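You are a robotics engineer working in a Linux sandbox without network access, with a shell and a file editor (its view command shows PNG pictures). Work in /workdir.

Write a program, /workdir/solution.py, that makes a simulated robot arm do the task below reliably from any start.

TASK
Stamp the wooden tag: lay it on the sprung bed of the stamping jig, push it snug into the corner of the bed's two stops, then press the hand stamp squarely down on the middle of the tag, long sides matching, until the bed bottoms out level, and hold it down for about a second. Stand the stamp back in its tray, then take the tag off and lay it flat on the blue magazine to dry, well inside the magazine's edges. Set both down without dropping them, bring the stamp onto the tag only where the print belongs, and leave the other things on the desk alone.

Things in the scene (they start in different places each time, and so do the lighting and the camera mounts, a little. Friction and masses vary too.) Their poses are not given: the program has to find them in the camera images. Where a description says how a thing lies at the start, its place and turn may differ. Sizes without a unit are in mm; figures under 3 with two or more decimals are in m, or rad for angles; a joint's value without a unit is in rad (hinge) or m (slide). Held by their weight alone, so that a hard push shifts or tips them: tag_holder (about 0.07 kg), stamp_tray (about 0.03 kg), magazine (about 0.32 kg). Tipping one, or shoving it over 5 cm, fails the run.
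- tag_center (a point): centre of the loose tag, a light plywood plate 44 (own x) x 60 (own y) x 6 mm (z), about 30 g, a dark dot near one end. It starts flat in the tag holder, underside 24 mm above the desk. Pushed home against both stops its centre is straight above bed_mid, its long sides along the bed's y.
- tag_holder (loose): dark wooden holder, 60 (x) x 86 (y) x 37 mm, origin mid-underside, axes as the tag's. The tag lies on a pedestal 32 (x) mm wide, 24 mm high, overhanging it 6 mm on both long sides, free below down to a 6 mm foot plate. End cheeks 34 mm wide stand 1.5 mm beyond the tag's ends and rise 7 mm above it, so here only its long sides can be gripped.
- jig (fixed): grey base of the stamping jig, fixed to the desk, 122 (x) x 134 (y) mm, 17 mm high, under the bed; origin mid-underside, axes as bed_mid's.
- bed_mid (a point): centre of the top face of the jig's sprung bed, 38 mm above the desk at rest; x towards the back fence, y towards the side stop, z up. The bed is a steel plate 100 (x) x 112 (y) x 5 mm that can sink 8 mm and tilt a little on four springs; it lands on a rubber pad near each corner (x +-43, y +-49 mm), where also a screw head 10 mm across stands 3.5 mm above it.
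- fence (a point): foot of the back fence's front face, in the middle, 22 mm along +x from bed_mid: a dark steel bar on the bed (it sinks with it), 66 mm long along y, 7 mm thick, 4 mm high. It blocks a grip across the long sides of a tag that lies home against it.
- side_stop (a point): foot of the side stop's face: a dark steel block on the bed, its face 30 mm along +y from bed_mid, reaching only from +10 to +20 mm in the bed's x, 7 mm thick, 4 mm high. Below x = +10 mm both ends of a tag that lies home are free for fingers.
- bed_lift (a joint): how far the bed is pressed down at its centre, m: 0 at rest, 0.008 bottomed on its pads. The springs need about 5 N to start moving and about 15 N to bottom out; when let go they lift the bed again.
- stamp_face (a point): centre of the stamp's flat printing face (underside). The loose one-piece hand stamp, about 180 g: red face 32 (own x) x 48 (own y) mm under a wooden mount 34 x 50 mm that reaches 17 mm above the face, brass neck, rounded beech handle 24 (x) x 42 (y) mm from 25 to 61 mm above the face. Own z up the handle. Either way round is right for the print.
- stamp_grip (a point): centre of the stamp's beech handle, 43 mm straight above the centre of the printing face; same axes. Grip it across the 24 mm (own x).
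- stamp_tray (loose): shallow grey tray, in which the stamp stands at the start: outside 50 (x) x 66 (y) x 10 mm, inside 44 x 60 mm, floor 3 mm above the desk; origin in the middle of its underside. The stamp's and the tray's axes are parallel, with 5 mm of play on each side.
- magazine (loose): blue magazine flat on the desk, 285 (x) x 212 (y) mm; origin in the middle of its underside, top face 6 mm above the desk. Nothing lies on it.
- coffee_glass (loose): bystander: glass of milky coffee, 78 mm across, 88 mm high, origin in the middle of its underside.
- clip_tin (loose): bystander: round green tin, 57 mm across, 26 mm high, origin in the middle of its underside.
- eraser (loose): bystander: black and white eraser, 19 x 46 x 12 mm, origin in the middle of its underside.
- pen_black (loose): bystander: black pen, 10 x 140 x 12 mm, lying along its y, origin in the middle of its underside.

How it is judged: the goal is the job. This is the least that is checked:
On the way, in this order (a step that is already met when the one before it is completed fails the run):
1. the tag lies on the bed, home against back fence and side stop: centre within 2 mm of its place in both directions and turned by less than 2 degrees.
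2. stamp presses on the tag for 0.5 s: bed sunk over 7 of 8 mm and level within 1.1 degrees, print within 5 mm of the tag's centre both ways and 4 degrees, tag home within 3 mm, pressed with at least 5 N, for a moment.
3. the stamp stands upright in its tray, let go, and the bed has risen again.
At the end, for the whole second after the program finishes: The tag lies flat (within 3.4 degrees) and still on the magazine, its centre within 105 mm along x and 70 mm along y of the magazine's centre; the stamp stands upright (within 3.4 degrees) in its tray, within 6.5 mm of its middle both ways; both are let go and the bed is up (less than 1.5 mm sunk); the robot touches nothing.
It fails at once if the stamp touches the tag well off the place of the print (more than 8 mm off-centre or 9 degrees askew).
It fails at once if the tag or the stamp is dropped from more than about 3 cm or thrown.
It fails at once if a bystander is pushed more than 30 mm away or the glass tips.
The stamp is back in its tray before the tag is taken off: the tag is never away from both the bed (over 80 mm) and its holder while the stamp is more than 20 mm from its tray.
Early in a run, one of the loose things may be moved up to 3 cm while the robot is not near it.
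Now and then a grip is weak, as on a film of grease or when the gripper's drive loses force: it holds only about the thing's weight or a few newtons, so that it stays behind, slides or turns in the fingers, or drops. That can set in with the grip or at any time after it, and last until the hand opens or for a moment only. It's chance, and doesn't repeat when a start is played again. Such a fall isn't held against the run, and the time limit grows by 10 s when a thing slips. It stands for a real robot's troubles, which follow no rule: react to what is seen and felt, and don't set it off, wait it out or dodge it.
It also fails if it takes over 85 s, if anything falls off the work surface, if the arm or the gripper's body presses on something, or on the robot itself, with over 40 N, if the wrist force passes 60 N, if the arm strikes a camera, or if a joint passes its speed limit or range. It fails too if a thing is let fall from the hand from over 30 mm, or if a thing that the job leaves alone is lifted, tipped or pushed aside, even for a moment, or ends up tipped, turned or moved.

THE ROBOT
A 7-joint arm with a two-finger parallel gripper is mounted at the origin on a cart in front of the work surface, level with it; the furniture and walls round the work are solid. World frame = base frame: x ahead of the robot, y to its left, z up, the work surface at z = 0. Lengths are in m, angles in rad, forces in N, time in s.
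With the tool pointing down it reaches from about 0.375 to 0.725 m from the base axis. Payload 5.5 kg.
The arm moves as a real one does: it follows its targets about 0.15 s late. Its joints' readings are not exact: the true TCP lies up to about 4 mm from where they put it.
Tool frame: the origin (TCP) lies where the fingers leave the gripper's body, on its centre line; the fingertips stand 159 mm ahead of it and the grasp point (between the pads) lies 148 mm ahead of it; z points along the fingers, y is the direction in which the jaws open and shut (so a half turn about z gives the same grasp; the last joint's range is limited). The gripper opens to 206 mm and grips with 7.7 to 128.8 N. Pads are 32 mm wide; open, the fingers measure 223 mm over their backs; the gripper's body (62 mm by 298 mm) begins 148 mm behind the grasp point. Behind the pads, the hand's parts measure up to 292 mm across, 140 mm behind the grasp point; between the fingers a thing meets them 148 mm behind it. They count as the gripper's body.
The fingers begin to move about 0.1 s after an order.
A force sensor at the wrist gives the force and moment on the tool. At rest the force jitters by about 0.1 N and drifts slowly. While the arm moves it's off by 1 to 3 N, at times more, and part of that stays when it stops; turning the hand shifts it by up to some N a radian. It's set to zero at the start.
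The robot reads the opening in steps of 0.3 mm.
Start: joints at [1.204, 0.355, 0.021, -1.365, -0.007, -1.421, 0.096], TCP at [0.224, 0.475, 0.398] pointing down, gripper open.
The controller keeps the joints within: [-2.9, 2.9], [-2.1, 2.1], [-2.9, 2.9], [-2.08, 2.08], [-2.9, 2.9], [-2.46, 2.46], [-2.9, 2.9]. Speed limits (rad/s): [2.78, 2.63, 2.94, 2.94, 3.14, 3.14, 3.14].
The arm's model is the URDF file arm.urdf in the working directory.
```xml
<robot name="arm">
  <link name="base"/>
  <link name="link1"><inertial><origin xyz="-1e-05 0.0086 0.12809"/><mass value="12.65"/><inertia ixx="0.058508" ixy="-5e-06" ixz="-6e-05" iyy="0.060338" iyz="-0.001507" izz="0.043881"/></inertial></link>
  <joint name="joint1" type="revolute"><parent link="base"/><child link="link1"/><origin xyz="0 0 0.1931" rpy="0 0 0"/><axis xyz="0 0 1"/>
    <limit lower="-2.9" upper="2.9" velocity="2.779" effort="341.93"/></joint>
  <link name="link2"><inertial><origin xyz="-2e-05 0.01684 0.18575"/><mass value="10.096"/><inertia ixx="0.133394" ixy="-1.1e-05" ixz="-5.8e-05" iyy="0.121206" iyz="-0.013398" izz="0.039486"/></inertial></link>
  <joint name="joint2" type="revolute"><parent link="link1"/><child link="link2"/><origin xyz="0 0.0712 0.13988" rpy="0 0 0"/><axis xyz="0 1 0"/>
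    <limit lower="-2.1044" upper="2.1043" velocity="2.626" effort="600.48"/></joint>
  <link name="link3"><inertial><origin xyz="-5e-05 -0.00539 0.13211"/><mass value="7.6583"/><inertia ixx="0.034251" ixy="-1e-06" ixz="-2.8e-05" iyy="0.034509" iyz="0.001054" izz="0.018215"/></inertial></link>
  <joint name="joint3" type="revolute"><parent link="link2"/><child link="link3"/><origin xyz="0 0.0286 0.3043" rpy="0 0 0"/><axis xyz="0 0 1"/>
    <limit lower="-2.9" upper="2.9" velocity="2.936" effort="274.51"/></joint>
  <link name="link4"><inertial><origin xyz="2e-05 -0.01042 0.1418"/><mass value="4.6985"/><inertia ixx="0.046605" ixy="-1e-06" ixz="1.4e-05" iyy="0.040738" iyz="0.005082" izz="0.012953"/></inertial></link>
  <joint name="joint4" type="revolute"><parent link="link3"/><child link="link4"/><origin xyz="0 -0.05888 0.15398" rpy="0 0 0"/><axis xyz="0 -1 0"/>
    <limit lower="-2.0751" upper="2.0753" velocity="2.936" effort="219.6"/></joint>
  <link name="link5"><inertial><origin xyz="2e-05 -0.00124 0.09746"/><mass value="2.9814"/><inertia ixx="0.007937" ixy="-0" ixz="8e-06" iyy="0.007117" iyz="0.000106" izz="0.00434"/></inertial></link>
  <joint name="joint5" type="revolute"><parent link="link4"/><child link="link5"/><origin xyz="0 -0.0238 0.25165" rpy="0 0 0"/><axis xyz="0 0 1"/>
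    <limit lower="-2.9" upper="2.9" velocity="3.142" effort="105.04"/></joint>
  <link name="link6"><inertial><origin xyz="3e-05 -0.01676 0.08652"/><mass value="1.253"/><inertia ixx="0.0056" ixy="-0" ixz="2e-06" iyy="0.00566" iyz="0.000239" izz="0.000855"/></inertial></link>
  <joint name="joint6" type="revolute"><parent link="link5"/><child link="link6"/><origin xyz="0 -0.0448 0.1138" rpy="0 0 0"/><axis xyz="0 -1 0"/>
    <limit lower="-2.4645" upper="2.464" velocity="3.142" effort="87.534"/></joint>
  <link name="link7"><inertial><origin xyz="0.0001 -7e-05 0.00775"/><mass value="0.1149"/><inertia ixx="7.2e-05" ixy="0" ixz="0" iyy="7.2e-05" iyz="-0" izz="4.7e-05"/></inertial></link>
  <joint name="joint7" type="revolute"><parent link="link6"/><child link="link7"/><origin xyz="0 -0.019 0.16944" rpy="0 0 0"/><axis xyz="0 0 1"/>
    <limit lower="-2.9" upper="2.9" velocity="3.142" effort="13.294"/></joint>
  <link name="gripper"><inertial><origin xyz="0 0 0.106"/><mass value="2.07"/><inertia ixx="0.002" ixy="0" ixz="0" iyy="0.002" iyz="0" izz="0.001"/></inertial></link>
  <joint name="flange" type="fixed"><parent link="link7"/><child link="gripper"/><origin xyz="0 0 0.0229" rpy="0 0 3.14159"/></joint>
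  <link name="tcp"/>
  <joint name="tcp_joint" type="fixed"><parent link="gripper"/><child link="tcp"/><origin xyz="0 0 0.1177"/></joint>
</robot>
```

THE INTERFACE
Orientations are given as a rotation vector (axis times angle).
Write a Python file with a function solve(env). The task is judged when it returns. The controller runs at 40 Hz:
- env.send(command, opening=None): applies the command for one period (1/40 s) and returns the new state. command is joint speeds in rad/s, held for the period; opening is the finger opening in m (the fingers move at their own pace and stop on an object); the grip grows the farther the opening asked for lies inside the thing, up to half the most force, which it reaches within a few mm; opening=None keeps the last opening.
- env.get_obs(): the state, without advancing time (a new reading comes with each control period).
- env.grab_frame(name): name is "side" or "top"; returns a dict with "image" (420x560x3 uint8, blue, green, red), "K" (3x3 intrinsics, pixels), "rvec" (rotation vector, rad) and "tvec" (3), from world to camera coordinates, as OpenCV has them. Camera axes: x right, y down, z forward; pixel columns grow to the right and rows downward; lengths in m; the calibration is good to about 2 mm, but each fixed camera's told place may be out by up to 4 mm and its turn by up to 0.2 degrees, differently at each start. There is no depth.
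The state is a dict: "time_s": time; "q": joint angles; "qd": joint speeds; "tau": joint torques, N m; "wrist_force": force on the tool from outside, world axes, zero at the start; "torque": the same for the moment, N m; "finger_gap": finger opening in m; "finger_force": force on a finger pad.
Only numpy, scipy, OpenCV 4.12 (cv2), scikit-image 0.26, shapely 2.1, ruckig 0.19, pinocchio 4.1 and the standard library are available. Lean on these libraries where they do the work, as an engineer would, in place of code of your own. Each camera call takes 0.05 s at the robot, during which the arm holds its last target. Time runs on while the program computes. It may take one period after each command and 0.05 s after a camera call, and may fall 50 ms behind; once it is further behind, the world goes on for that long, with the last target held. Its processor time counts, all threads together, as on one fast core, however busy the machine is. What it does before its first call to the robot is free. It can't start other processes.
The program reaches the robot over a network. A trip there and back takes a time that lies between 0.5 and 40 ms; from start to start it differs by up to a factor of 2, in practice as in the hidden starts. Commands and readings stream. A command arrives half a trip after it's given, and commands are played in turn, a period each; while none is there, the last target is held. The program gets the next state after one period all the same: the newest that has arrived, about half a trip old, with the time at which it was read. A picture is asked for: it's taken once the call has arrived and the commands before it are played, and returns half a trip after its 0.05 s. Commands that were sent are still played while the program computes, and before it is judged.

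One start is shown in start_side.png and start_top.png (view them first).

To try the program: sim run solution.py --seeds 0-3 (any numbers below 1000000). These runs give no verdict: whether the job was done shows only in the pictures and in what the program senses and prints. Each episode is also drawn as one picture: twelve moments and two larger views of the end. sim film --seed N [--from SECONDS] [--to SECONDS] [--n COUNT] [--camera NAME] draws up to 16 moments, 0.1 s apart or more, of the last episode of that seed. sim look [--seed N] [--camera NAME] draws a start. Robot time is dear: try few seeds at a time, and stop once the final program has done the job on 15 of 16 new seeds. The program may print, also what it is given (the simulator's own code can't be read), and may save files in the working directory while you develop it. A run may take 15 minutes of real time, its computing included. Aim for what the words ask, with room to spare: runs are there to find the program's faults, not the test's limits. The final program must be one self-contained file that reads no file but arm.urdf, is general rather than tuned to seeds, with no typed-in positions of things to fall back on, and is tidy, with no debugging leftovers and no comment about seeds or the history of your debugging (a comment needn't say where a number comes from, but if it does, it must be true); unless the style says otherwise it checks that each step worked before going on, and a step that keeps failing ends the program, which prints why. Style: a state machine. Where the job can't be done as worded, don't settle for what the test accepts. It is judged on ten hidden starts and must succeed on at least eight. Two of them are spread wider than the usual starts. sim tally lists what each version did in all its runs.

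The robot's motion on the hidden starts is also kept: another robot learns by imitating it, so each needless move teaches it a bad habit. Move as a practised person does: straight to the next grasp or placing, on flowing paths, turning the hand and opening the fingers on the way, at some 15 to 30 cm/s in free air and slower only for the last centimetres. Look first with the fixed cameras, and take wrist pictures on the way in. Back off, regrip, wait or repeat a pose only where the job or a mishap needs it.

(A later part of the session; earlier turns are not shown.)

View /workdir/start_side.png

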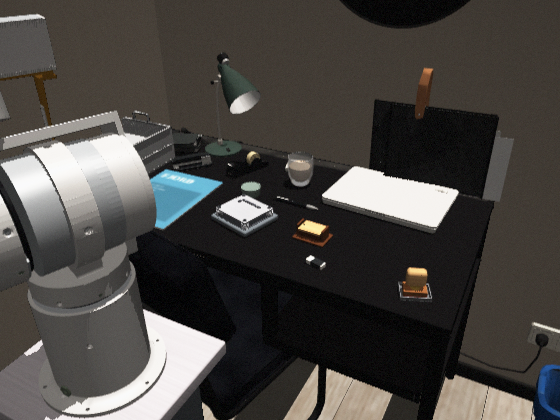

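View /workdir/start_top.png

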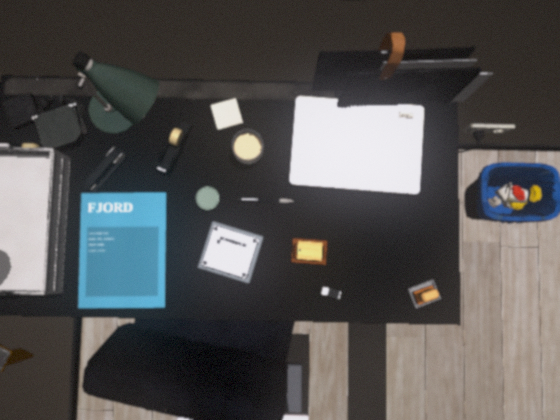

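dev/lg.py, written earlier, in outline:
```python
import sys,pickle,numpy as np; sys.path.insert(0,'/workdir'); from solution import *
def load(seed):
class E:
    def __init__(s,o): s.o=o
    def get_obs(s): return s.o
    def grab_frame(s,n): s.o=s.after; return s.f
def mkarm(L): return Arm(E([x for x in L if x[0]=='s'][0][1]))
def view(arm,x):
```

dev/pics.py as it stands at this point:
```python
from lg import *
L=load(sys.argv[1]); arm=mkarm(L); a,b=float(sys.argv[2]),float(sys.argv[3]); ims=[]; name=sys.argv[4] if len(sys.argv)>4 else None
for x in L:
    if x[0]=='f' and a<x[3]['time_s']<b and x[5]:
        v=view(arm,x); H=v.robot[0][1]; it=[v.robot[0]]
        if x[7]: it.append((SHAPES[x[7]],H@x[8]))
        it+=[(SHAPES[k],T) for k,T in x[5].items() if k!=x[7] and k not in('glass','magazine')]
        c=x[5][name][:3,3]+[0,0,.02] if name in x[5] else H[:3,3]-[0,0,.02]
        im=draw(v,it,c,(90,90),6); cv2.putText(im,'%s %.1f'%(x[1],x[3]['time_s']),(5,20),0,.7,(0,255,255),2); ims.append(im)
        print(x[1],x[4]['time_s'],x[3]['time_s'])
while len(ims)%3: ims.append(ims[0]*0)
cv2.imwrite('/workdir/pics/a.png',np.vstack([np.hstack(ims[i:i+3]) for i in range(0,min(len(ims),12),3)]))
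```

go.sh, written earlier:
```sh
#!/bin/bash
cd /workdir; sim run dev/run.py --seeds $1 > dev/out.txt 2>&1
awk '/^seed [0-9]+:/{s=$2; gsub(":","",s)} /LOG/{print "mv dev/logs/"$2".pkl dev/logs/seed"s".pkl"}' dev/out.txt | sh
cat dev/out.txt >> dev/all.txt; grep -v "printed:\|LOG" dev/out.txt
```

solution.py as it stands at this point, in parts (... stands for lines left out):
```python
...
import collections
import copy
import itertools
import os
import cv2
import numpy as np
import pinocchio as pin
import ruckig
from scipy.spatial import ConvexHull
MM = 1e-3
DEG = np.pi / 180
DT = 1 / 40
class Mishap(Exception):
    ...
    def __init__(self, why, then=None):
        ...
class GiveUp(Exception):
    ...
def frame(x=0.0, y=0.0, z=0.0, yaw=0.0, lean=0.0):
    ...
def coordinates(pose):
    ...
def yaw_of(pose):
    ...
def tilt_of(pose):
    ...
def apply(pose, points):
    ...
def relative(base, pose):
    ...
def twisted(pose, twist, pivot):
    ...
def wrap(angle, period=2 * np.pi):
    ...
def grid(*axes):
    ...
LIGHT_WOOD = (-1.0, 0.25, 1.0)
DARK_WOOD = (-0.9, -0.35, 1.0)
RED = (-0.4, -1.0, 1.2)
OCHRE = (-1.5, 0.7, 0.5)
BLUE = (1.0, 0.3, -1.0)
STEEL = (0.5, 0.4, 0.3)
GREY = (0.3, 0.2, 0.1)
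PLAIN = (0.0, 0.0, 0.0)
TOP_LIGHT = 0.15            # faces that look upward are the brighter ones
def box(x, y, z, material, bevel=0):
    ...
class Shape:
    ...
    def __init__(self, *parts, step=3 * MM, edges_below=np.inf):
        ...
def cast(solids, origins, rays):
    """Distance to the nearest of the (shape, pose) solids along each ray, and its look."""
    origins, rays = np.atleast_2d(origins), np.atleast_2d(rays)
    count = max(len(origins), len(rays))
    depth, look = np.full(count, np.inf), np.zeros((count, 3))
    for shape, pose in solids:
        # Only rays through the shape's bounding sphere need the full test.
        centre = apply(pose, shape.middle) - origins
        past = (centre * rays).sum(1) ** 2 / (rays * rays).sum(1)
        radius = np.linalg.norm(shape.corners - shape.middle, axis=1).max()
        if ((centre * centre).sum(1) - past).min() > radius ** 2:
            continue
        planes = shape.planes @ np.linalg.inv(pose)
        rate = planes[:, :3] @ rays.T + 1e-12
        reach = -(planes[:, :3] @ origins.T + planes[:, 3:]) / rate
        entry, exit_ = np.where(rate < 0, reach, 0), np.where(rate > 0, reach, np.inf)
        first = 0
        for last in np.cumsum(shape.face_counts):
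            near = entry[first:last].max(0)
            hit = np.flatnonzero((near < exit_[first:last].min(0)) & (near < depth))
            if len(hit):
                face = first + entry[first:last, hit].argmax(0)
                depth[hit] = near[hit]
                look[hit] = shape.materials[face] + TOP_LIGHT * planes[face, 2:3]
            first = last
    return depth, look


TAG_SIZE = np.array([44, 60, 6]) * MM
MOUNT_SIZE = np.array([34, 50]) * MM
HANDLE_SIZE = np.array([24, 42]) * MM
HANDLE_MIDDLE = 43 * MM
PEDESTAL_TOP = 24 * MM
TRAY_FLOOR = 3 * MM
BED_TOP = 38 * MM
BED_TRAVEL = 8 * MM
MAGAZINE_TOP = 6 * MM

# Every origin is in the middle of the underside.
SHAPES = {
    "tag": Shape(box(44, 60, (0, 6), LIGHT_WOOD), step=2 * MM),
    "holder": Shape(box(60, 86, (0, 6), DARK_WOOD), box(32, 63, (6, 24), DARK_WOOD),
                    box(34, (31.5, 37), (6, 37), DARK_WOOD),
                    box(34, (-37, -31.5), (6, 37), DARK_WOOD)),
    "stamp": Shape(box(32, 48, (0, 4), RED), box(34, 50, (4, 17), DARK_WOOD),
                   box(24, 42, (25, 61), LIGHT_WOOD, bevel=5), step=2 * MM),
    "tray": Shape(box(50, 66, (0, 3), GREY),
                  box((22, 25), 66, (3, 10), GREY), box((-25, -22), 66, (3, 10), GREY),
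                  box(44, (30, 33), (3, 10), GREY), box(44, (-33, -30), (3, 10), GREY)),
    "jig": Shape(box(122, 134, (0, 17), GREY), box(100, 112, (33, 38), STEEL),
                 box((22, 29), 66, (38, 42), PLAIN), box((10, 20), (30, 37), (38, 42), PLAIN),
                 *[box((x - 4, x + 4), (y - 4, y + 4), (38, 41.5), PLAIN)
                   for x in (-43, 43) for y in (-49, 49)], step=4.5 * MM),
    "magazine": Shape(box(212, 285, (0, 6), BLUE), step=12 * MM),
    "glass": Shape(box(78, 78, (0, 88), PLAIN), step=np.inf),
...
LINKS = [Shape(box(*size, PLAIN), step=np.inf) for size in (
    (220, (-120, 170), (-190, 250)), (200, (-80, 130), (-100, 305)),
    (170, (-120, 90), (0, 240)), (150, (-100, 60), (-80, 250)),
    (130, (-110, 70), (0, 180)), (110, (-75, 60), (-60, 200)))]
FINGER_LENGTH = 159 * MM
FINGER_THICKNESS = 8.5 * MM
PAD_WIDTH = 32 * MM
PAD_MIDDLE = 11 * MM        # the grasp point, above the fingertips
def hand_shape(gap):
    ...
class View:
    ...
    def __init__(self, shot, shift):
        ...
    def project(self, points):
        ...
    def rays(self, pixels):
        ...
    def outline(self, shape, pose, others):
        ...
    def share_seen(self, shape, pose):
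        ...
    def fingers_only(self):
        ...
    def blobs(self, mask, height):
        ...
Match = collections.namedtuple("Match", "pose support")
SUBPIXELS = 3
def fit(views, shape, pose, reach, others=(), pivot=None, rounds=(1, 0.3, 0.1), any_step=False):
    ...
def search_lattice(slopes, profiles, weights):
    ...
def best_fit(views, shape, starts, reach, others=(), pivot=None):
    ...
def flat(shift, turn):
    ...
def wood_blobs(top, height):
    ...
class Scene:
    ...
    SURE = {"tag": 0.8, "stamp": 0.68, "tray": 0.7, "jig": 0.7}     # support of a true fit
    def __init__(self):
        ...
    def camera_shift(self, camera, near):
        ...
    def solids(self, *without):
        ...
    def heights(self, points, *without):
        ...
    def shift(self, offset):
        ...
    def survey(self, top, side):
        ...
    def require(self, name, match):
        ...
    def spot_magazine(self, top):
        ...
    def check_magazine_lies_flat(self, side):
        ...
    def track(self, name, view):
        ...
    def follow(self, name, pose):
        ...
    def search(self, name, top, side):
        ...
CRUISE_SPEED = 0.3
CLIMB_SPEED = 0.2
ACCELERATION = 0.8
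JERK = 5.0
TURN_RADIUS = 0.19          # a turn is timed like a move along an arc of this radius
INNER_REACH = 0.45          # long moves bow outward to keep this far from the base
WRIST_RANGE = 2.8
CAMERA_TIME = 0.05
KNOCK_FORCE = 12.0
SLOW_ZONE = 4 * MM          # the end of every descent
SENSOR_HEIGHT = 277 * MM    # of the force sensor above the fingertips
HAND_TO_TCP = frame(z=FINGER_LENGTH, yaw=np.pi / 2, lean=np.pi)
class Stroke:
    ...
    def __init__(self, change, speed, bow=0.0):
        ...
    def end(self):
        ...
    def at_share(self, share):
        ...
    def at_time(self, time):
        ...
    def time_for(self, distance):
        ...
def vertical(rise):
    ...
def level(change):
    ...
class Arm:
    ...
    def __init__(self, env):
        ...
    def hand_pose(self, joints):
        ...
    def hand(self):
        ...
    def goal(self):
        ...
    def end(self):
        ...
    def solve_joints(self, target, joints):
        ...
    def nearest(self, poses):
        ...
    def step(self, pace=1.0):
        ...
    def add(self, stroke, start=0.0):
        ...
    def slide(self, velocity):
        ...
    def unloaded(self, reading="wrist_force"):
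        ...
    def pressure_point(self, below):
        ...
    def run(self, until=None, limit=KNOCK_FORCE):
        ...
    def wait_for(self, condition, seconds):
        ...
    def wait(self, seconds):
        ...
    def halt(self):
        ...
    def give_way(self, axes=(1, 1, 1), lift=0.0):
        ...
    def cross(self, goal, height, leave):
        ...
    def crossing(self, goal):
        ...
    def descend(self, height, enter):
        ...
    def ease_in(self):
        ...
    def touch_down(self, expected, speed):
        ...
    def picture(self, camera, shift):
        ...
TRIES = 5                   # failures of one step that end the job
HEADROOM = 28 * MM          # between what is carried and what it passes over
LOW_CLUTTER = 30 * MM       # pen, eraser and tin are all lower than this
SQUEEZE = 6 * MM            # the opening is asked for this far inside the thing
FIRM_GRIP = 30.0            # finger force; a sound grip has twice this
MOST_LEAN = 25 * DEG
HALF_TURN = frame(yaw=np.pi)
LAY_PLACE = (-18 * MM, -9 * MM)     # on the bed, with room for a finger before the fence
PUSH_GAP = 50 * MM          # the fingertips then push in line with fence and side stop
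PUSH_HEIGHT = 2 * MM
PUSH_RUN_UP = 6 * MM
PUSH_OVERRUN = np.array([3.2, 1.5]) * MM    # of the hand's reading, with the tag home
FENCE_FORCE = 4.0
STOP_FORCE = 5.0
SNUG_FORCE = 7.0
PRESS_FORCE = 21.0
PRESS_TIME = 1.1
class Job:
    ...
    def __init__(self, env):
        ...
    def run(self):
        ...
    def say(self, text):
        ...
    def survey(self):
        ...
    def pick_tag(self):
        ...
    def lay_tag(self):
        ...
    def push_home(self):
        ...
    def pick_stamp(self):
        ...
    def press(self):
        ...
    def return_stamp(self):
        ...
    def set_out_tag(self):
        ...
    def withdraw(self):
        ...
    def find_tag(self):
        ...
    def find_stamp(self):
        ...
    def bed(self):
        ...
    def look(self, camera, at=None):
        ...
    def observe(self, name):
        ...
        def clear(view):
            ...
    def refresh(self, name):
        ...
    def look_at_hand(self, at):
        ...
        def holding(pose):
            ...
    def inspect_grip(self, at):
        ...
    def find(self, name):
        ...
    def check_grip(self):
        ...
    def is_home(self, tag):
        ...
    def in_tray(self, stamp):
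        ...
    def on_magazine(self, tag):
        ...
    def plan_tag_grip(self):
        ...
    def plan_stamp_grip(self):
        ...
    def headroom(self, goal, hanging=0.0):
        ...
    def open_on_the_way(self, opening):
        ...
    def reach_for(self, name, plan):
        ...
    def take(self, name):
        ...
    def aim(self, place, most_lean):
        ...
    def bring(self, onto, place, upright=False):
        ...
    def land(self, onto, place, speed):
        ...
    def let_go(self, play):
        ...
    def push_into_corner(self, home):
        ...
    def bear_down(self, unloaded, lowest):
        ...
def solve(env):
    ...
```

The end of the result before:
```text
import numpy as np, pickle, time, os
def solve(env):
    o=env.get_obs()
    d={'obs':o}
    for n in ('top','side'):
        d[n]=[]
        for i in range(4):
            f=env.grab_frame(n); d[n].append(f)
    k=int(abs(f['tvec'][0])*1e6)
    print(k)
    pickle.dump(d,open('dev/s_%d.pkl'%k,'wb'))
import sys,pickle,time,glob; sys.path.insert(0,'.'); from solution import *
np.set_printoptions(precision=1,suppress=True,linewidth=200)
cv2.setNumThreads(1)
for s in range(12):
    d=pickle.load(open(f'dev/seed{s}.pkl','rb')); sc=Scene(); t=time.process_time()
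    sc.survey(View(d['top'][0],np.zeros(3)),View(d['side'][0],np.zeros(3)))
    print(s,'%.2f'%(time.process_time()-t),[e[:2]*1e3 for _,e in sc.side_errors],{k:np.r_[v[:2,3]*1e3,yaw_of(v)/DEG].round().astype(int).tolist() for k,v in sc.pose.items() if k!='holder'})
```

```bash
cd /workdir; mkdir -p dev/starts; cat > dev/grab2.py <<'E'
import pickle
def solve(env):
    d={n:env.grab_frame(n) for n in ('top','side')}; d['obs']=env.get_obs()
    k=int(abs(d['side']['tvec'][0])*1e9); print('KEY',k)
    pickle.dump(d,open('/workdir/dev/starts/k%d.pkl'%k,'wb'))
E
sim run dev/grab2.py --seeds 100-139 > dev/g.txt 2>&1; awk '/^seed [0-9]+:/{s=$2; gsub(":","",s)} /KEY/{print "mv dev/starts/k"$2".pkl dev/starts/"s".pkl"}' dev/g.txt | sh; tail -2 dev/g.txt
cat > dev/t10.py <<'E'
from lg import *
import time,glob
cv2.setNumThreads(1); ims=[]
for f in sorted(glob.glob('/workdir/dev/starts/*.pkl')):
    d=pickle.load(open(f,'rb')); sc=Scene(); t=time.process_time(); s=f[-7:-4]
    v=View(d['top'],np.zeros(3)); v.raw=d['top']['image']
    try: sc.survey(v,View(d['side'],np.zeros(3)))
    except Mishap as e: print(s,'FAIL',e)
    t=time.process_time()-t
    sup=[fit([v],SHAPES[k],sc.pose[k],flat(.002,.02),sc.solids(k),rounds=(.3,)).support for k in ('jig','tag','stamp','tray') if k in sc.pose]
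    print(s,'%.2f'%t,np.round(np.array(sup)*100).astype(int),*[e[:2]*1e3 for _,e in sc.side_errors],*['%s %s'%(k[:3],np.r_[v_[:2,3]*1e3,yaw_of(v_)/DEG].round().astype(int).tolist()) for k,v_ in sc.pose.items() if k not in('holder','tray')], relative(sc.pose['tray'],sc.pose['stamp'])[:2,3]*1e3 if 'tray' in sc.pose else '')
    im=np.uint8(255*(v.raw/255)**.7).copy()
    for k,T in sc.pose.items():
        if k!='glass':
            for p in v.outline(SHAPES[k],T,[])[1]: im[int(round(p[1])).__mod__(420),int(round(p[0]))%560]=(0,255,0)
    im=im[110:345,60:480].copy(); cv2.putText(im,s,(5,20),0,.6,(0,255,255),2); ims.append(im)
for j in range(0,len(ims),20): cv2.imwrite('/workdir/pics/a%d.png'%(j//20),np.vstack([np.hstack(ims[i:i+4]) for i in range(j,j+20,4)]))
E
cd dev; python3 t10.py
```

```text
    KEY 337050105
40 run
100 0.21 [ 97 100  81  91] [-6.6  2.8] [-6.   4.4] [-3.9  5.3] jig [487, -47, -5] tag [573, -299, 0] sta [411, -295, 2] mag [539, 233, -83] gla [794, 16, 0] [ 0.1 -2.4]
101 0.19 [ 96 100  84  90] [ 0.4 -0.4] [ 3.4 -1. ] [ 2.  -0.1] jig [467, -52, 7] tag [586, -302, 1] sta [463, -430, -14] mag [539, 249, -83] gla [737, 23, 0] [2.7 0.8]
102 0.18 [ 93 100  83  90] [-12.8 -11.7] [-9.2 -9.3] [-7.8 -7.4] jig [678, 23, 17] tag [503, -138, 18] sta [458, -266, 2] mag [539, 323, -88] gla [816, -18, 0] [-2.   0.2]
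103 0.39 [ 95 100  96  97] [-2.1  0.7] [-1.3 -1.4] [-2.1 -0.5] jig [547, -5, 16] tag [507, -284, 14] sta [469, -166, -3] mag [532, 218, -85] gla [773, 20, 0] [-2.6 -1.2]
104 0.17 [ 96 100  86  90] [-1.6 -1.3] [-1.3 -0.9] [0.3 0.8] jig [493, 0, 9] tag [521, -263, 0] sta [422, -451, -21] mag [527, 256, -90] gla [767, -32, 0] [-0.1  1.7]
105 0.20 [ 95 100  82  91] [ -6.  -14.1] [ -4.4 -12.7] [ -3.5 -11.5] jig [474, 40, 3] tag [644, -115, 10] sta [500, -372, -10] mag [539, 318, -84] gla [776, 2, 0] [ 3.5 -0.1]
106 0.25 [95 99 88 91] [-0.9  1. ] [1.3 2.2] [-1.2  3.2] jig [508, -62, -12] tag [502, -295, 20] sta [604, -321, 18] mag [547, 199, -84] gla [784, -30, 0] [-1.4 -4. ]
107 0.19 [ 93 100  89  90] [-4.5  6.4] [-2.3  6.2] [-1.8  7.1] jig [601, -93, 10] tag [510, -252, -6] sta [431, -456, -17] mag [538, 233, -84] gla [613, 66, 0] [ 2.9 -0.7]
108 0.20 [ 97 100  83  84] [9.6 6.1] [8.4 4.1] [6.8 4.6] jig [513, -36, -5] tag [493, -240, -22] sta [552, -456, -14] mag [537, 308, -84] gla [767, -13, 0] [ 1.1 -3.4]
109 0.17 [ 94 100  92  91] [3.4 7.4] [3.1 6.7] [0.5 8.8] jig [592, -37, -1] tag [584, -252, -14] sta [516, -458, 10] mag [540, 248, -90] gla [733, -13, 0] [0.1 1.6]
110 0.20 [92 96 84 90] [ 8.5 -1.6] [ 9.5 -1.6] [11.3  0.3] jig [471, -10, -14] tag [565, -199, -18] sta [473, -308, 15] mag [548, 221, -84] gla [733, 36, 0] [ 1.5 -1.8]
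111 0.20 [ 95 100  98  89] [9.9 3.5] [10.6  1.4] [12.5  4.6] jig [489, -32, -8] tag [453, -310, 17] sta [603, -133, 17] mag [544, 210, -87] gla [873, 50, 0] [ 0.2 -2. ]
112 0.20 [96 98 90 99] [ 2.2 -7. ] [ 2.3 -7.8] [ 1.7 -6.6] jig [465, -6, -15] tag [455, -399, -16] sta [503, -208, 15] mag [527, 314, -89] gla [732, -14, 0] [-0.9 -4.2]
113 0.16 [ 94 100  83  91] [-4.6  1.3] [-2.5  0.5] [-1.9  1.6] jig [490, -39, 3] tag [506, -245, -4] sta [497, -416, 9] mag [537, 207, 90] gla [623, 26, 0] [-2.2  1.7]
114 0.16 [ 95 100  88  89] [7.2 4.3] [7.8 3.9] [6.  4.8] jig [459, 19, 14] tag [460, -252, -18] sta [606, -188, 1] mag [537, 245, -88] gla [781, 7, 0] [-1.1 -1.4]
115 0.15 [ 95 100  81  89] [ 3.5 -2.3] [ 4.  -2.2] [ 2.5 -1.6] jig [504, -95, 11] tag [534, -331, 3] sta [617, -253, 11] mag [545, 196, -88] gla [743, -25, 0] [0.1 1.6]
116 0.15 [ 97 100  77  88] [6.2 0.7] [ 6.1 -1.5] [ 6.6 -0.1] jig [530, -60, -9] tag [459, -322, -21] sta [585, -267, 2] mag [552, 200, -84] gla [778, -14, 0] [0.4 1.1]
117 0.16 [ 97 100  82  81] [ 0.2 -4.7] [ 1.2 -4.7] [ 2.2 -2.2] jig [517, -32, 10] tag [480, -274, -6] sta [456, -455, 16] mag [531, 297, -85] gla [805, -41, 0] [-0.4 -1.8]
118 0.14 [ 94 100  85  88] [ 7.7 -4.8] [ 8.7 -5. ] [ 8.1 -3.9] jig [476, -64, -10] tag [617, -79, 15] sta [434, -272, 5] mag [554, 277, -83] gla [773, -15, 0] [ 1.5 -0.3]
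119 0.15 [ 96 100  83  91] [1.8 1.5] [0.9 0. ] [0.8 0.6] jig [611, -18, 6] tag [519, -208, -15] sta [443, -315, -18] mag [557, 281, -83] gla [778, -31, 0] [0.2 1.8]
120 0.14 [ 94 100  93  96] [-8.   4.9] [-6.6  7.2] [-6.4  6.5] jig [489, -66, -16] tag [518, -324, 33] sta [492, -206, -11] mag [538, 201, -86] gla [755, 8, 0] [0.4 0.1]
121 0.15 [95 99 79 88] [2.5 7.5] [3.6 7.1] [4.  7.8] jig [535, -67, -6] tag [466, -413, 4] sta [478, -228, -22] mag [546, 216, -87] gla [781, 7, 0] [ 3.5 -0.3]
122 0.14 [98 99 78 87] [ 7.8 -3.7] [ 8.9 -4.6] [ 7.9 -3.3] jig [472, -70, 13] tag [480, -347, -8] sta [621, -172, -13] mag [529, 183, -87] gla [763, -31, 0] [ 0.3 -2.2]
123 0.17 [ 95 100  95  98] [ 4.1 -6.1] [ 3.8 -7.8] [ 2.3 -6.4] jig [470, -21, -11] tag [612, -194, -28] sta [499, -402, 4] mag [532, 308, -89] gla [748, -29, 0] [-2.1 -2. ]
124 0.16 [96 99 83 91] [-16.4  -2.9] [-15.8  -0. ] [-16.2  -0.5] jig [536, -63, -12] tag [559, -363, 22] sta [579, -225, 19] mag [542, 257, -87] gla [755, 5, 0] [0.2 0.5]
125 0.17 [ 96 100  82  91] [ 3.3 -0.2] [3.9 1.3] [4.3 1.3] jig [509, -29, -11] tag [513, -328, 23] sta [522, -209, -20] mag [545, 206, -84] gla [781, -17, 0] [-1.9 -3. ]
126 0.38 [ 96 100  82  92] [1.6 4.6] [2.7 2.7] [1.  3.9] jig [564, 46, 3] tag [549, -411, -5] sta [518, -277, 15] mag [550, 291, -85] gla [761, -34, 0] [ 0.3 -0.7]
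127 0.15 [97 99 81 90] [ 2.8 -3. ] [ 3.5 -3.7] [ 1.6 -3.5] jig [478, 16, -6] tag [481, -392, 12] sta [627, -160, 11] mag [532, 258, -86] gla [795, -6, 0] [-2.   0.9]
128 0.45 [ 95 100  86  98] [-2.9 -2.7] [-1.6 -1. ] [-2.4  0.4] jig [536, 4, 17] tag [511, -216, -34] sta [526, -340, 15] mag [540, 233, -86] gla [777, 13, 0] [ 0.3 -3.4]
129 0.15 [ 97 100  81  89] [-6.9 -3.2] [-7.3  0.9] [-7.7 -0.6] jig [522, 0, -7] tag [477, -424, -4] sta [577, -186, -4] mag [532, 328, -84] gla [756, 53, 0] [ 3.4 -2.2]
130 0.15 [ 95 100  76  89] [-3.1 -7.6] [-2.9 -7.4] [-3.2 -5.9] jig [461, -54, 3] tag [457, -337, -25] sta [609, -316, 6] mag [543, 260, -90] gla [746, 35, 0] [-0.4 -2.9]
131 0.17 [ 97 100  90  90] [-0.8 -0.7] [ 0.5 -1.8] [0.6 0.6] jig [449, 61, 1] tag [624, -102, 1] sta [515, -256, 5] mag [531, 291, -88] gla [804, -9, 0] [2.8 2.7]
132 0.19 [ 96 100  96  98] [-10.1   5.8] [-9.4  6.1] [-9.   7.3] jig [476, -37, -7] tag [591, -180, 7] sta [561, -297, 16] mag [540, 301, -85] gla [783, 21, 0] [-0.8  0.6]
133 0.17 [ 97 100  88  86] [-10.4 -10.7] [ -9.4 -10. ] [-10.5  -6.6] jig [491, 21, 16] tag [566, -151, 6] sta [567, -286, -6] mag [540, 274, -89] gla [761, -4, 0] [-0.7  1.4]
134 0.16 [ 96 100  86  91] [1.5 4.3] [1.2 4.5] [1.2 5.2] jig [546, -46, -16] tag [466, -253, 3] sta [576, -259, 13] mag [548, 243, -90] gla [749, -46, 0] [ 1.2 -2.8]
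135 0.19 [ 94 100  84  87] [6.1 8.3] [4.7 7.9] [3.3 8.1] jig [549, 96, 17] tag [515, -307, -41] sta [536, -467, -6] mag [537, 313, -88] gla [766, -1, 0] [-0.3 -3.5]
136 0.17 [96 99 78 88] [ 2.4 -4.1] [ 0.5 -5.1] [-0.2 -4.9] jig [496, -25, 7] tag [544, -390, 5] sta [639, -190, 18] mag [554, 253, -86] gla [803, -35, 0] [ 1.1 -1.1]
137 0.36 [ 95 100  84  91] [ 3.5 -2.6] [ 4.3 -2.6] [ 4.2 -2.1] jig [560, 48, -7] tag [535, -278, 18] sta [588, -127, -20] mag [547, 293, -83] gla [761, -20, 0] [-0.3 -3.7]
138 0.42 [ 94 100  89  92] [-4.8  7.1] [-4.   7.6] [-3.6  7.4] jig [569, 9, -16] tag [487, -289, 18] sta [528, -138, -6] mag [542, 241, -83] gla [787, -10, 0] [1.3 1.5]
139 0.18 [ 95 100  85  94] [-10.   -2.2] [-5.8  1.7] [-5.5  3.2] jig [647, 61, 17] tag [462, -318, -5] sta [480, -445, -12] mag [538, 294, -83] gla [800, -10, 0] [3.8 0.3]
```

View /workdir/pics/a0.png

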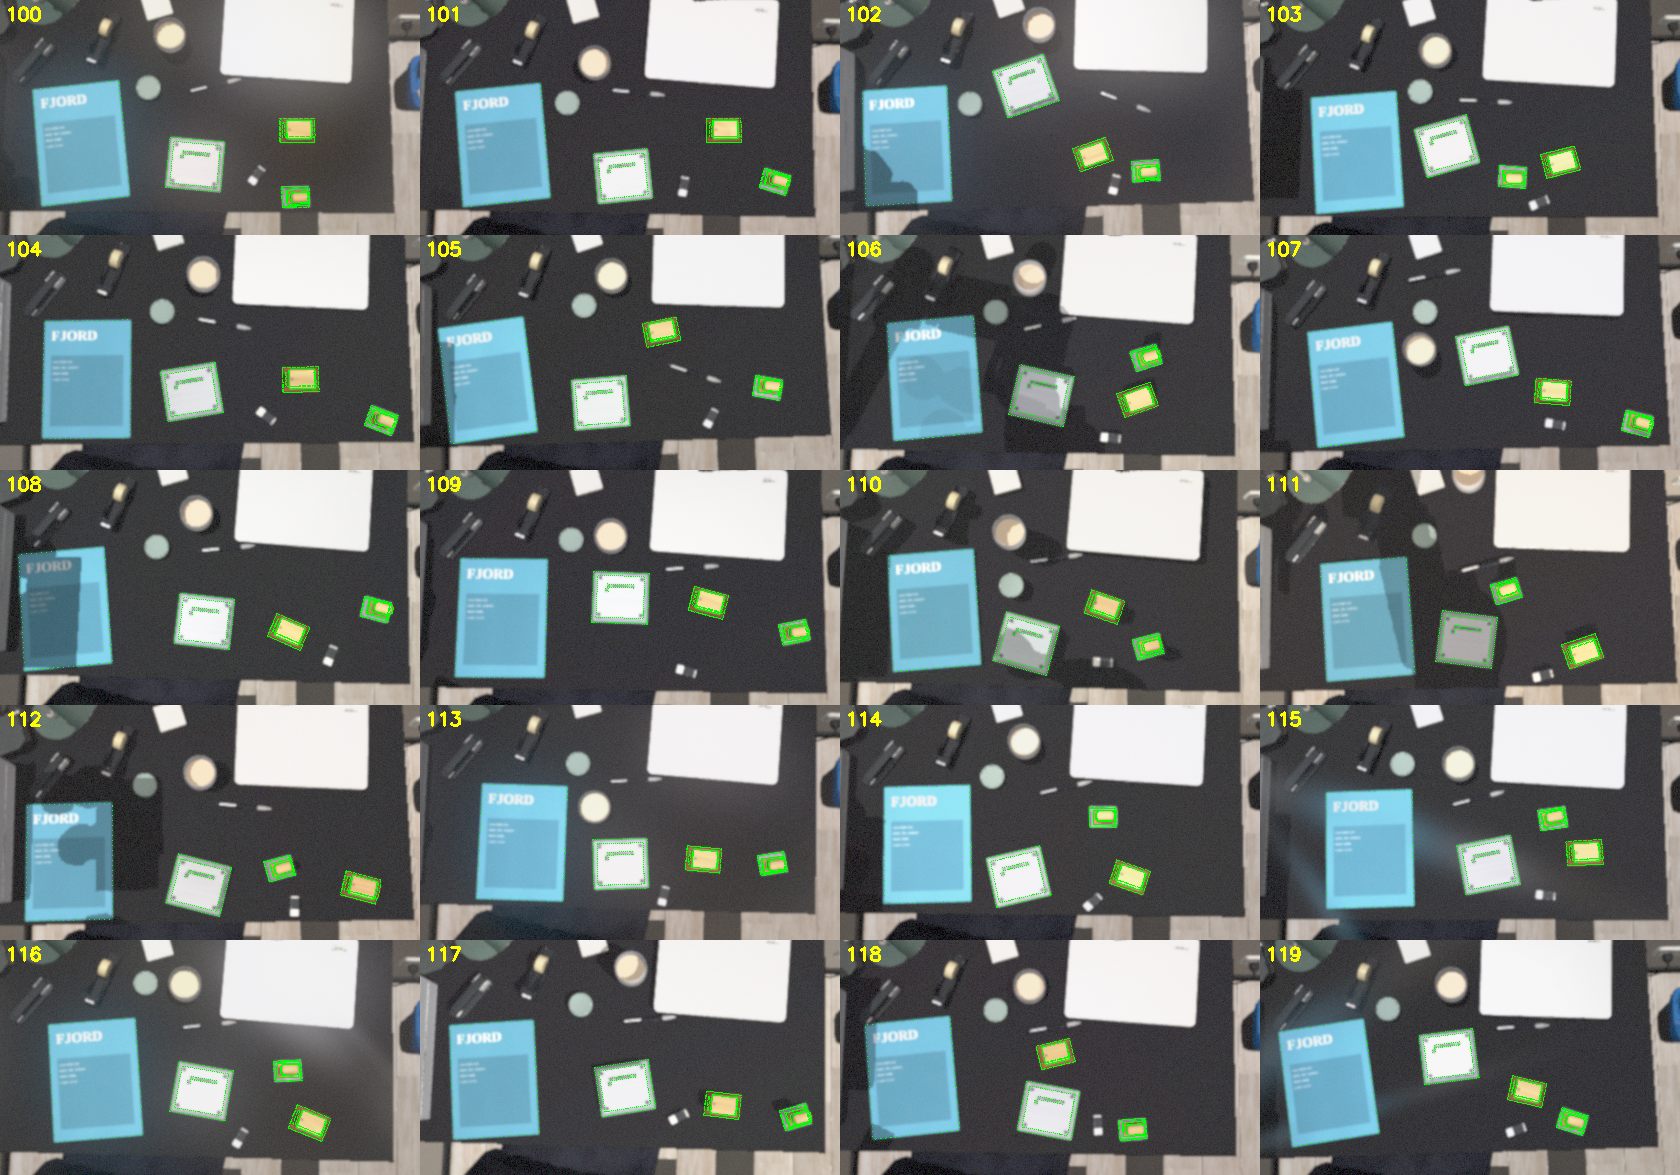

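```bash
cd /workdir; python3 - <<'E'
exec(open('dev/ed.py').read())
rep('''    "glass": Shape(box(78, 78, (0, 88), PLAIN), step=np.inf),''','''    "glass": Shape(box(110, 110, (0, 88), PLAIN), step=np.inf),     # with a wide berth''')
save()
E
cat > dev/inject.py <<'E'
# test only: let go of the held thing once, a given time into a state
def _setup(S,j,r,np):
    plan=[l.split() for l in open('/workdir/dev/scenario.txt') if l.strip()]
    st={'name':None,'t':0,'n':0}; say=j.say
    def say3(t):
        if not t.startswith(' '): st['name'],st['t']=t,j.arm.state['time_s']
        say(t)
    j.say=say3; send=r.send
    def send2(c,o=None):
        if plan and j.held and st['name']==plan[0][0] and j.arm.state['time_s']-st['t']>float(plan[0][1]):
            plan.pop(0); st['n']=5; print('   >>> drop at',j.arm.hand[:3,3]*1e3)
        if st['n']: st['n']-=1; o=j.width+.004
        return send(c,o)
    r.send=send2
_setup(S,j,r,np)
E
printf "lay_tag 1.0\npress 1.1\nset_out_tag 1.0\n" > dev/scenario.txt; dev/go.sh 107,112
```

```text
seed 107: ran (23.53 s, 1.4 s of it while the program computed)
  peaks (forces smoothed over 0.04 s; joint_speed as a share of its limit): {'wrist_N': 16.98, 'joint_speed': 0.42}
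      0.0 s  survey
      0.1 s  pick_tag
      3.2 s    fingers [-2.8 -0.4] 0.89
      3.2 s    seen [-0.5 -0.3] 0.6 1.00
      4.2 s    gap 43.5 64 err [1.1 0.1 0.9]
      4.2 s  lay_tag
       >>> drop at [ 554.1 -165.6   70.7]
      5.3 s    fingers [-1.7 -1. ] 0.78
      5.3 s    slip [ 0.9 -1.9] -0.8 0.99
      5.3 s    along 0.9 up -1.6 grip z 1.3
      5.6 s    the tag has slipped out of the fingers
      5.8 s  find_tag
      5.9 s  pick_tag
      6.4 s    fingers [ 0.8 -1.2] 0.68
      6.4 s    seen [0.8 1.4] 0.1 0.99
      7.4 s    gap 42.9 64 err [ 0.7 -0.5  0.8]
      7.4 s  lay_tag
      7.7 s    the grip on the tag has gone weak
      7.7 s  pick_tag
      8.3 s    gap 43.2 64 err [ 0.5 -0.7  0.3]
      8.3 s  lay_tag
      8.8 s    fingers [0.3 1.3] 0.76
      8.8 s    slip [ 1.7 -1. ] -1.8 0.96
      8.8 s    along 1.7 up -1.1 grip z -1.0
      9.8 s    miss -1.2 at [1.1 1.1] point [32.5 12.6]
      9.9 s  push_home
     14.4 s    force [ 7.3 14.4] -3.8
     14.5 s    stops felt [0.3 0.2] mm
     14.5 s  pick_stamp
     16.3 s    seen [-0.3  0.2] -0.1 0.86
     17.3 s    tag off [ 0.3 -0.2] 0.1 0.94
     17.6 s    gap 23.8 64 err [ 0.6 -0.4  0.6]
     17.6 s  press
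       >>> drop at [ 482.4 -336.8  104.7]
     19.0 s    the stamp has slipped out of the fingers
     19.2 s  find_stamp
     21.1 s    search [ 514.6 -277.7   46.5] 78.6 0.83
     22.2 s    tray [ 0.1 -0.5] 0.91
    gave up: the stamp has fallen over
seed 112: ran (22.75 s, 0.52 s of it while the program computed)
  peaks (forces smoothed over 0.04 s; joint_speed as a share of its limit): {'wrist_N': 7.85, 'joint_speed': 0.55}
      0.0 s  survey
      0.1 s  pick_tag
      3.7 s    fingers [ -9.2 -10.3] 0.61
      3.7 s    seen [-0.1 -0.3] -0.6 1.00
      3.7 s    the tag has moved
      4.1 s    fingers [3.1 2.3] 0.94
      4.1 s    seen [-0.1 -0.2] 0.7 0.95
      5.1 s    gap 43.5 64 err [ 0.4 -1.2  1. ]
      5.1 s  lay_tag
      5.5 s    the grip on the tag has gone weak
      5.5 s  pick_tag
      6.1 s    gap 43.5 64 err [-0.4 -0.6  0.3]
      6.1 s  lay_tag
       >>> drop at [ 445.9 -305.7   94.3]
      7.4 s    the tag has slipped out of the fingers
      7.6 s  find_tag
      9.4 s    search [ 444.5 -234.3    6.8] 17.7 1.00
      9.4 s  pick_tag
     11.3 s    fingers [-0.6 -3.4] 0.69
     11.3 s    seen [-0.3 -0.2] 0.2 0.95
     12.2 s    gap 59.3 64 err [ 0.9 -0.2  0.7]
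     12.2 s  lay_tag
     13.6 s    fingers [6.7 5.4] 0.89
     13.6 s    slip [-2.7  0.3] 6.6 0.92
     13.6 s    along -3.9 up 2.1 grip z -1.4
     16.1 s    nothing was felt where the hand should have touched down
     16.1 s  lay_tag
     16.5 s    fingers [-7.4 -5. ] 0.78
     16.5 s    slip [11.3  0.5] 7.0 0.97
     16.5 s    along 8.8 up 3.6 grip z -1.4
     16.5 s    the tag has shifted in the fingers
     16.9 s    fingers [ 0.  -0.3] 0.83
     16.9 s    slip [-0.2 -0.2] 1.2 1.00
     16.9 s    along 0.3 up -0.8 grip z -1.4
     19.4 s    nothing was felt where the hand should have touched down
     19.4 s  lay_tag
     19.8 s    fingers [1.1 1.1] 0.78
     19.8 s    slip [ 4.  -2.4] 15.4 0.96
     19.8 s    the tag has shifted in the fingers
     20.5 s    slip [ 2.1 -3.1] 3.2 0.62
     20.5 s    along 1.5 up -1.8 grip z -0.3
     21.3 s    miss 5.1 at [-0.   1.2] point [39.1 24.2]
     21.4 s    the tag did not come down flat on the bed
    gave up: lay_tag failed 5 times: the tag did not come down flat on the bed
seed 107 drawn, picture: /workdir/pics/film_77_107.png
seed 112 drawn, picture: /workdir/pics/film_77_112.png
2 run
```

```bash
cd /workdir/dev; python3 lg.py 112 13.4 16.3 4 jig; python3 pics.py 112 9 21
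```

View /workdir/pics/a.png

View /workdir/pics/film_77_107.png

```text
13.492 cmd [-20.7 -29.4  82.4] act [ 74.5 -43.3 161.2] -88.1 F [3.  0.3 0.1] gap 59.3 64
    pic side 13.5167 13.5667
    ##   fingers [6.7 5.4] 0.89
    ##   slip [-2.7  0.3] 6.6 0.92
    ##   along -3.9 up 2.1 grip z -1.4
13.642 cmd [-23.8 -17.2  68.4] act [112.2  19.6 214.8] -88.3 F [2.2 0.4 3.4] gap 59.3 64
13.742 cmd [-22.3 -10.5  55.4] act [126.3  44.5 235.5] -88.8 F [-0.1  0.2  0.8] gap 59.3 64
13.842 cmd [-18.4  -6.9  48.3] act [140.5  63.8 250.4] -88.7 F [2.9 0.2 2.7] gap 59.3 64
13.942 cmd [-16.7  -5.5  46.5] act [149.8  74.6 253.8] -88.7 F [2.5 1.  1.8] gap 59.3 64
14.042 cmd [-16.7  -5.5  45.3] act [154.   78.  248.7] -88.8 F [ 2.1 -0.3 -0.1] gap 59.3 64
14.142 cmd [-16.7  -5.5  44.1] act [156.   79.2 245.5] -88.9 F [ 1.9 -0.7 -0.1] gap 59.3 64
14.242 cmd [-16.7  -5.5  42.9] act [157.7  80.5 246.3] -88.9 F [ 1.9 -1.   0.6] gap 59.3 64
14.342 cmd [-16.7  -5.5  41.7] act [159.3  82.2 248. ] -88.7 F [ 1.3 -0.9  0.5] gap 59.3 64
14.442 cmd [-16.7  -5.5  40.5] act [160.8  83.9 249.5] -88.6 F [ 1.5 -0.5  0.5] gap 59.3 64
14.542 cmd [-16.7  -5.5  39.3] act [162.   85.1 250. ] -88.5 F [ 1.3 -0.8  0.5] gap 59.3 64
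14.642 cmd [-16.7  -5.5  38.1] act [163.1  85.9 250.2] -88.5 F [ 1.3 -0.7  0.3] gap 59.3 64
14.742 cmd [-16.7  -5.5  36.9] act [164.2  86.6 250.6] -88.5 F [ 1.6 -1.1  0.5] gap 59.3 64
14.842 cmd [-16.7  -5.5  35.7] act [165.3  87.2 251.1] -88.4 F [ 1.6 -1.1  0.4] gap 59.3 64
14.942 cmd [-16.7  -5.5  34.5] act [166.4  87.9 251.7] -88.4 F [ 1.6 -0.6  0.3] gap 59.3 64
15.042 cmd [-16.7  -5.5  33.3] act [167.5  88.5 252.3] -88.4 F [ 1.4 -0.7  0.5] gap 59.3 64
15.142 cmd [-16.7  -5.5  32.1] act [168.6  89.2 252.9] -88.3 F [ 1.6 -0.7  0.4] gap 59.3 64
15.242 cmd [-16.7  -5.5  30.9] act [169.7  89.9 253.5] -88.3 F [ 1.3 -0.7  0.3] gap 59.3 64
15.342 cmd [-16.7  -5.5  29.7] act [170.8  90.5 254.2] -88.3 F [ 1.5 -0.9  0.4] gap 59.3 64
15.442 cmd [-16.7  -5.5  28.5] act [171.9  91.2 254.8] -88.2 F [ 1.3 -0.8  0.1] gap 59.3 64
15.542 cmd [-16.7  -5.5  27.3] act [173.   91.8 255.5] -88.2 F [ 1.4 -0.5  0.7] gap 59.3 64
15.642 cmd [-16.7  -5.5  26.1] act [174.1  92.6 256.1] -88.2 F [ 1.1 -0.7  0.4] gap 59.3 64
15.742 cmd [-16.7  -5.5  24.9] act [175.2  93.2 256.8] -88.1 F [ 1.4 -0.9  0.5] gap 59.3 64
15.842 cmd [-16.7  -5.5  23.7] act [176.4  93.9 257.6] -88.1 F [ 1.6 -0.4  0.5] gap 59.3 64
15.942 cmd [-16.7  -5.5  22.5] act [177.8  94.2 258.5] -88.1 F [ 1.3 -0.5  0.9] gap 59.3 64
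16.042 cmd [-16.7  -5.5  21.9] act [179.1  94.2 259.3] -88.1 F [ 1.7 -0.5  0.8] gap 59.3 64
    ##   nothing was felt where the hand should have touched down
    ## lay_tag
16.142 cmd [-16.7  -5.5  22.2] act [180.   94.1 259.7] -88.1 F [ 1.7 -0.6  0.5] gap 59.3 64
16.242 cmd [-16.7  -5.5  26.3] act [180.1  93.9 259.8] -88.1 F [ 1.5 -0.9  0.5] gap 59.3 64
top 9.2583 9.3167
side 9.3167 9.3667
side 11.2167 11.2667
side 13.5167 13.5667
side 16.4417 16.4917
side 16.8417 16.8917
side 19.7917 19.8417
side 20.4167 20.4667
```

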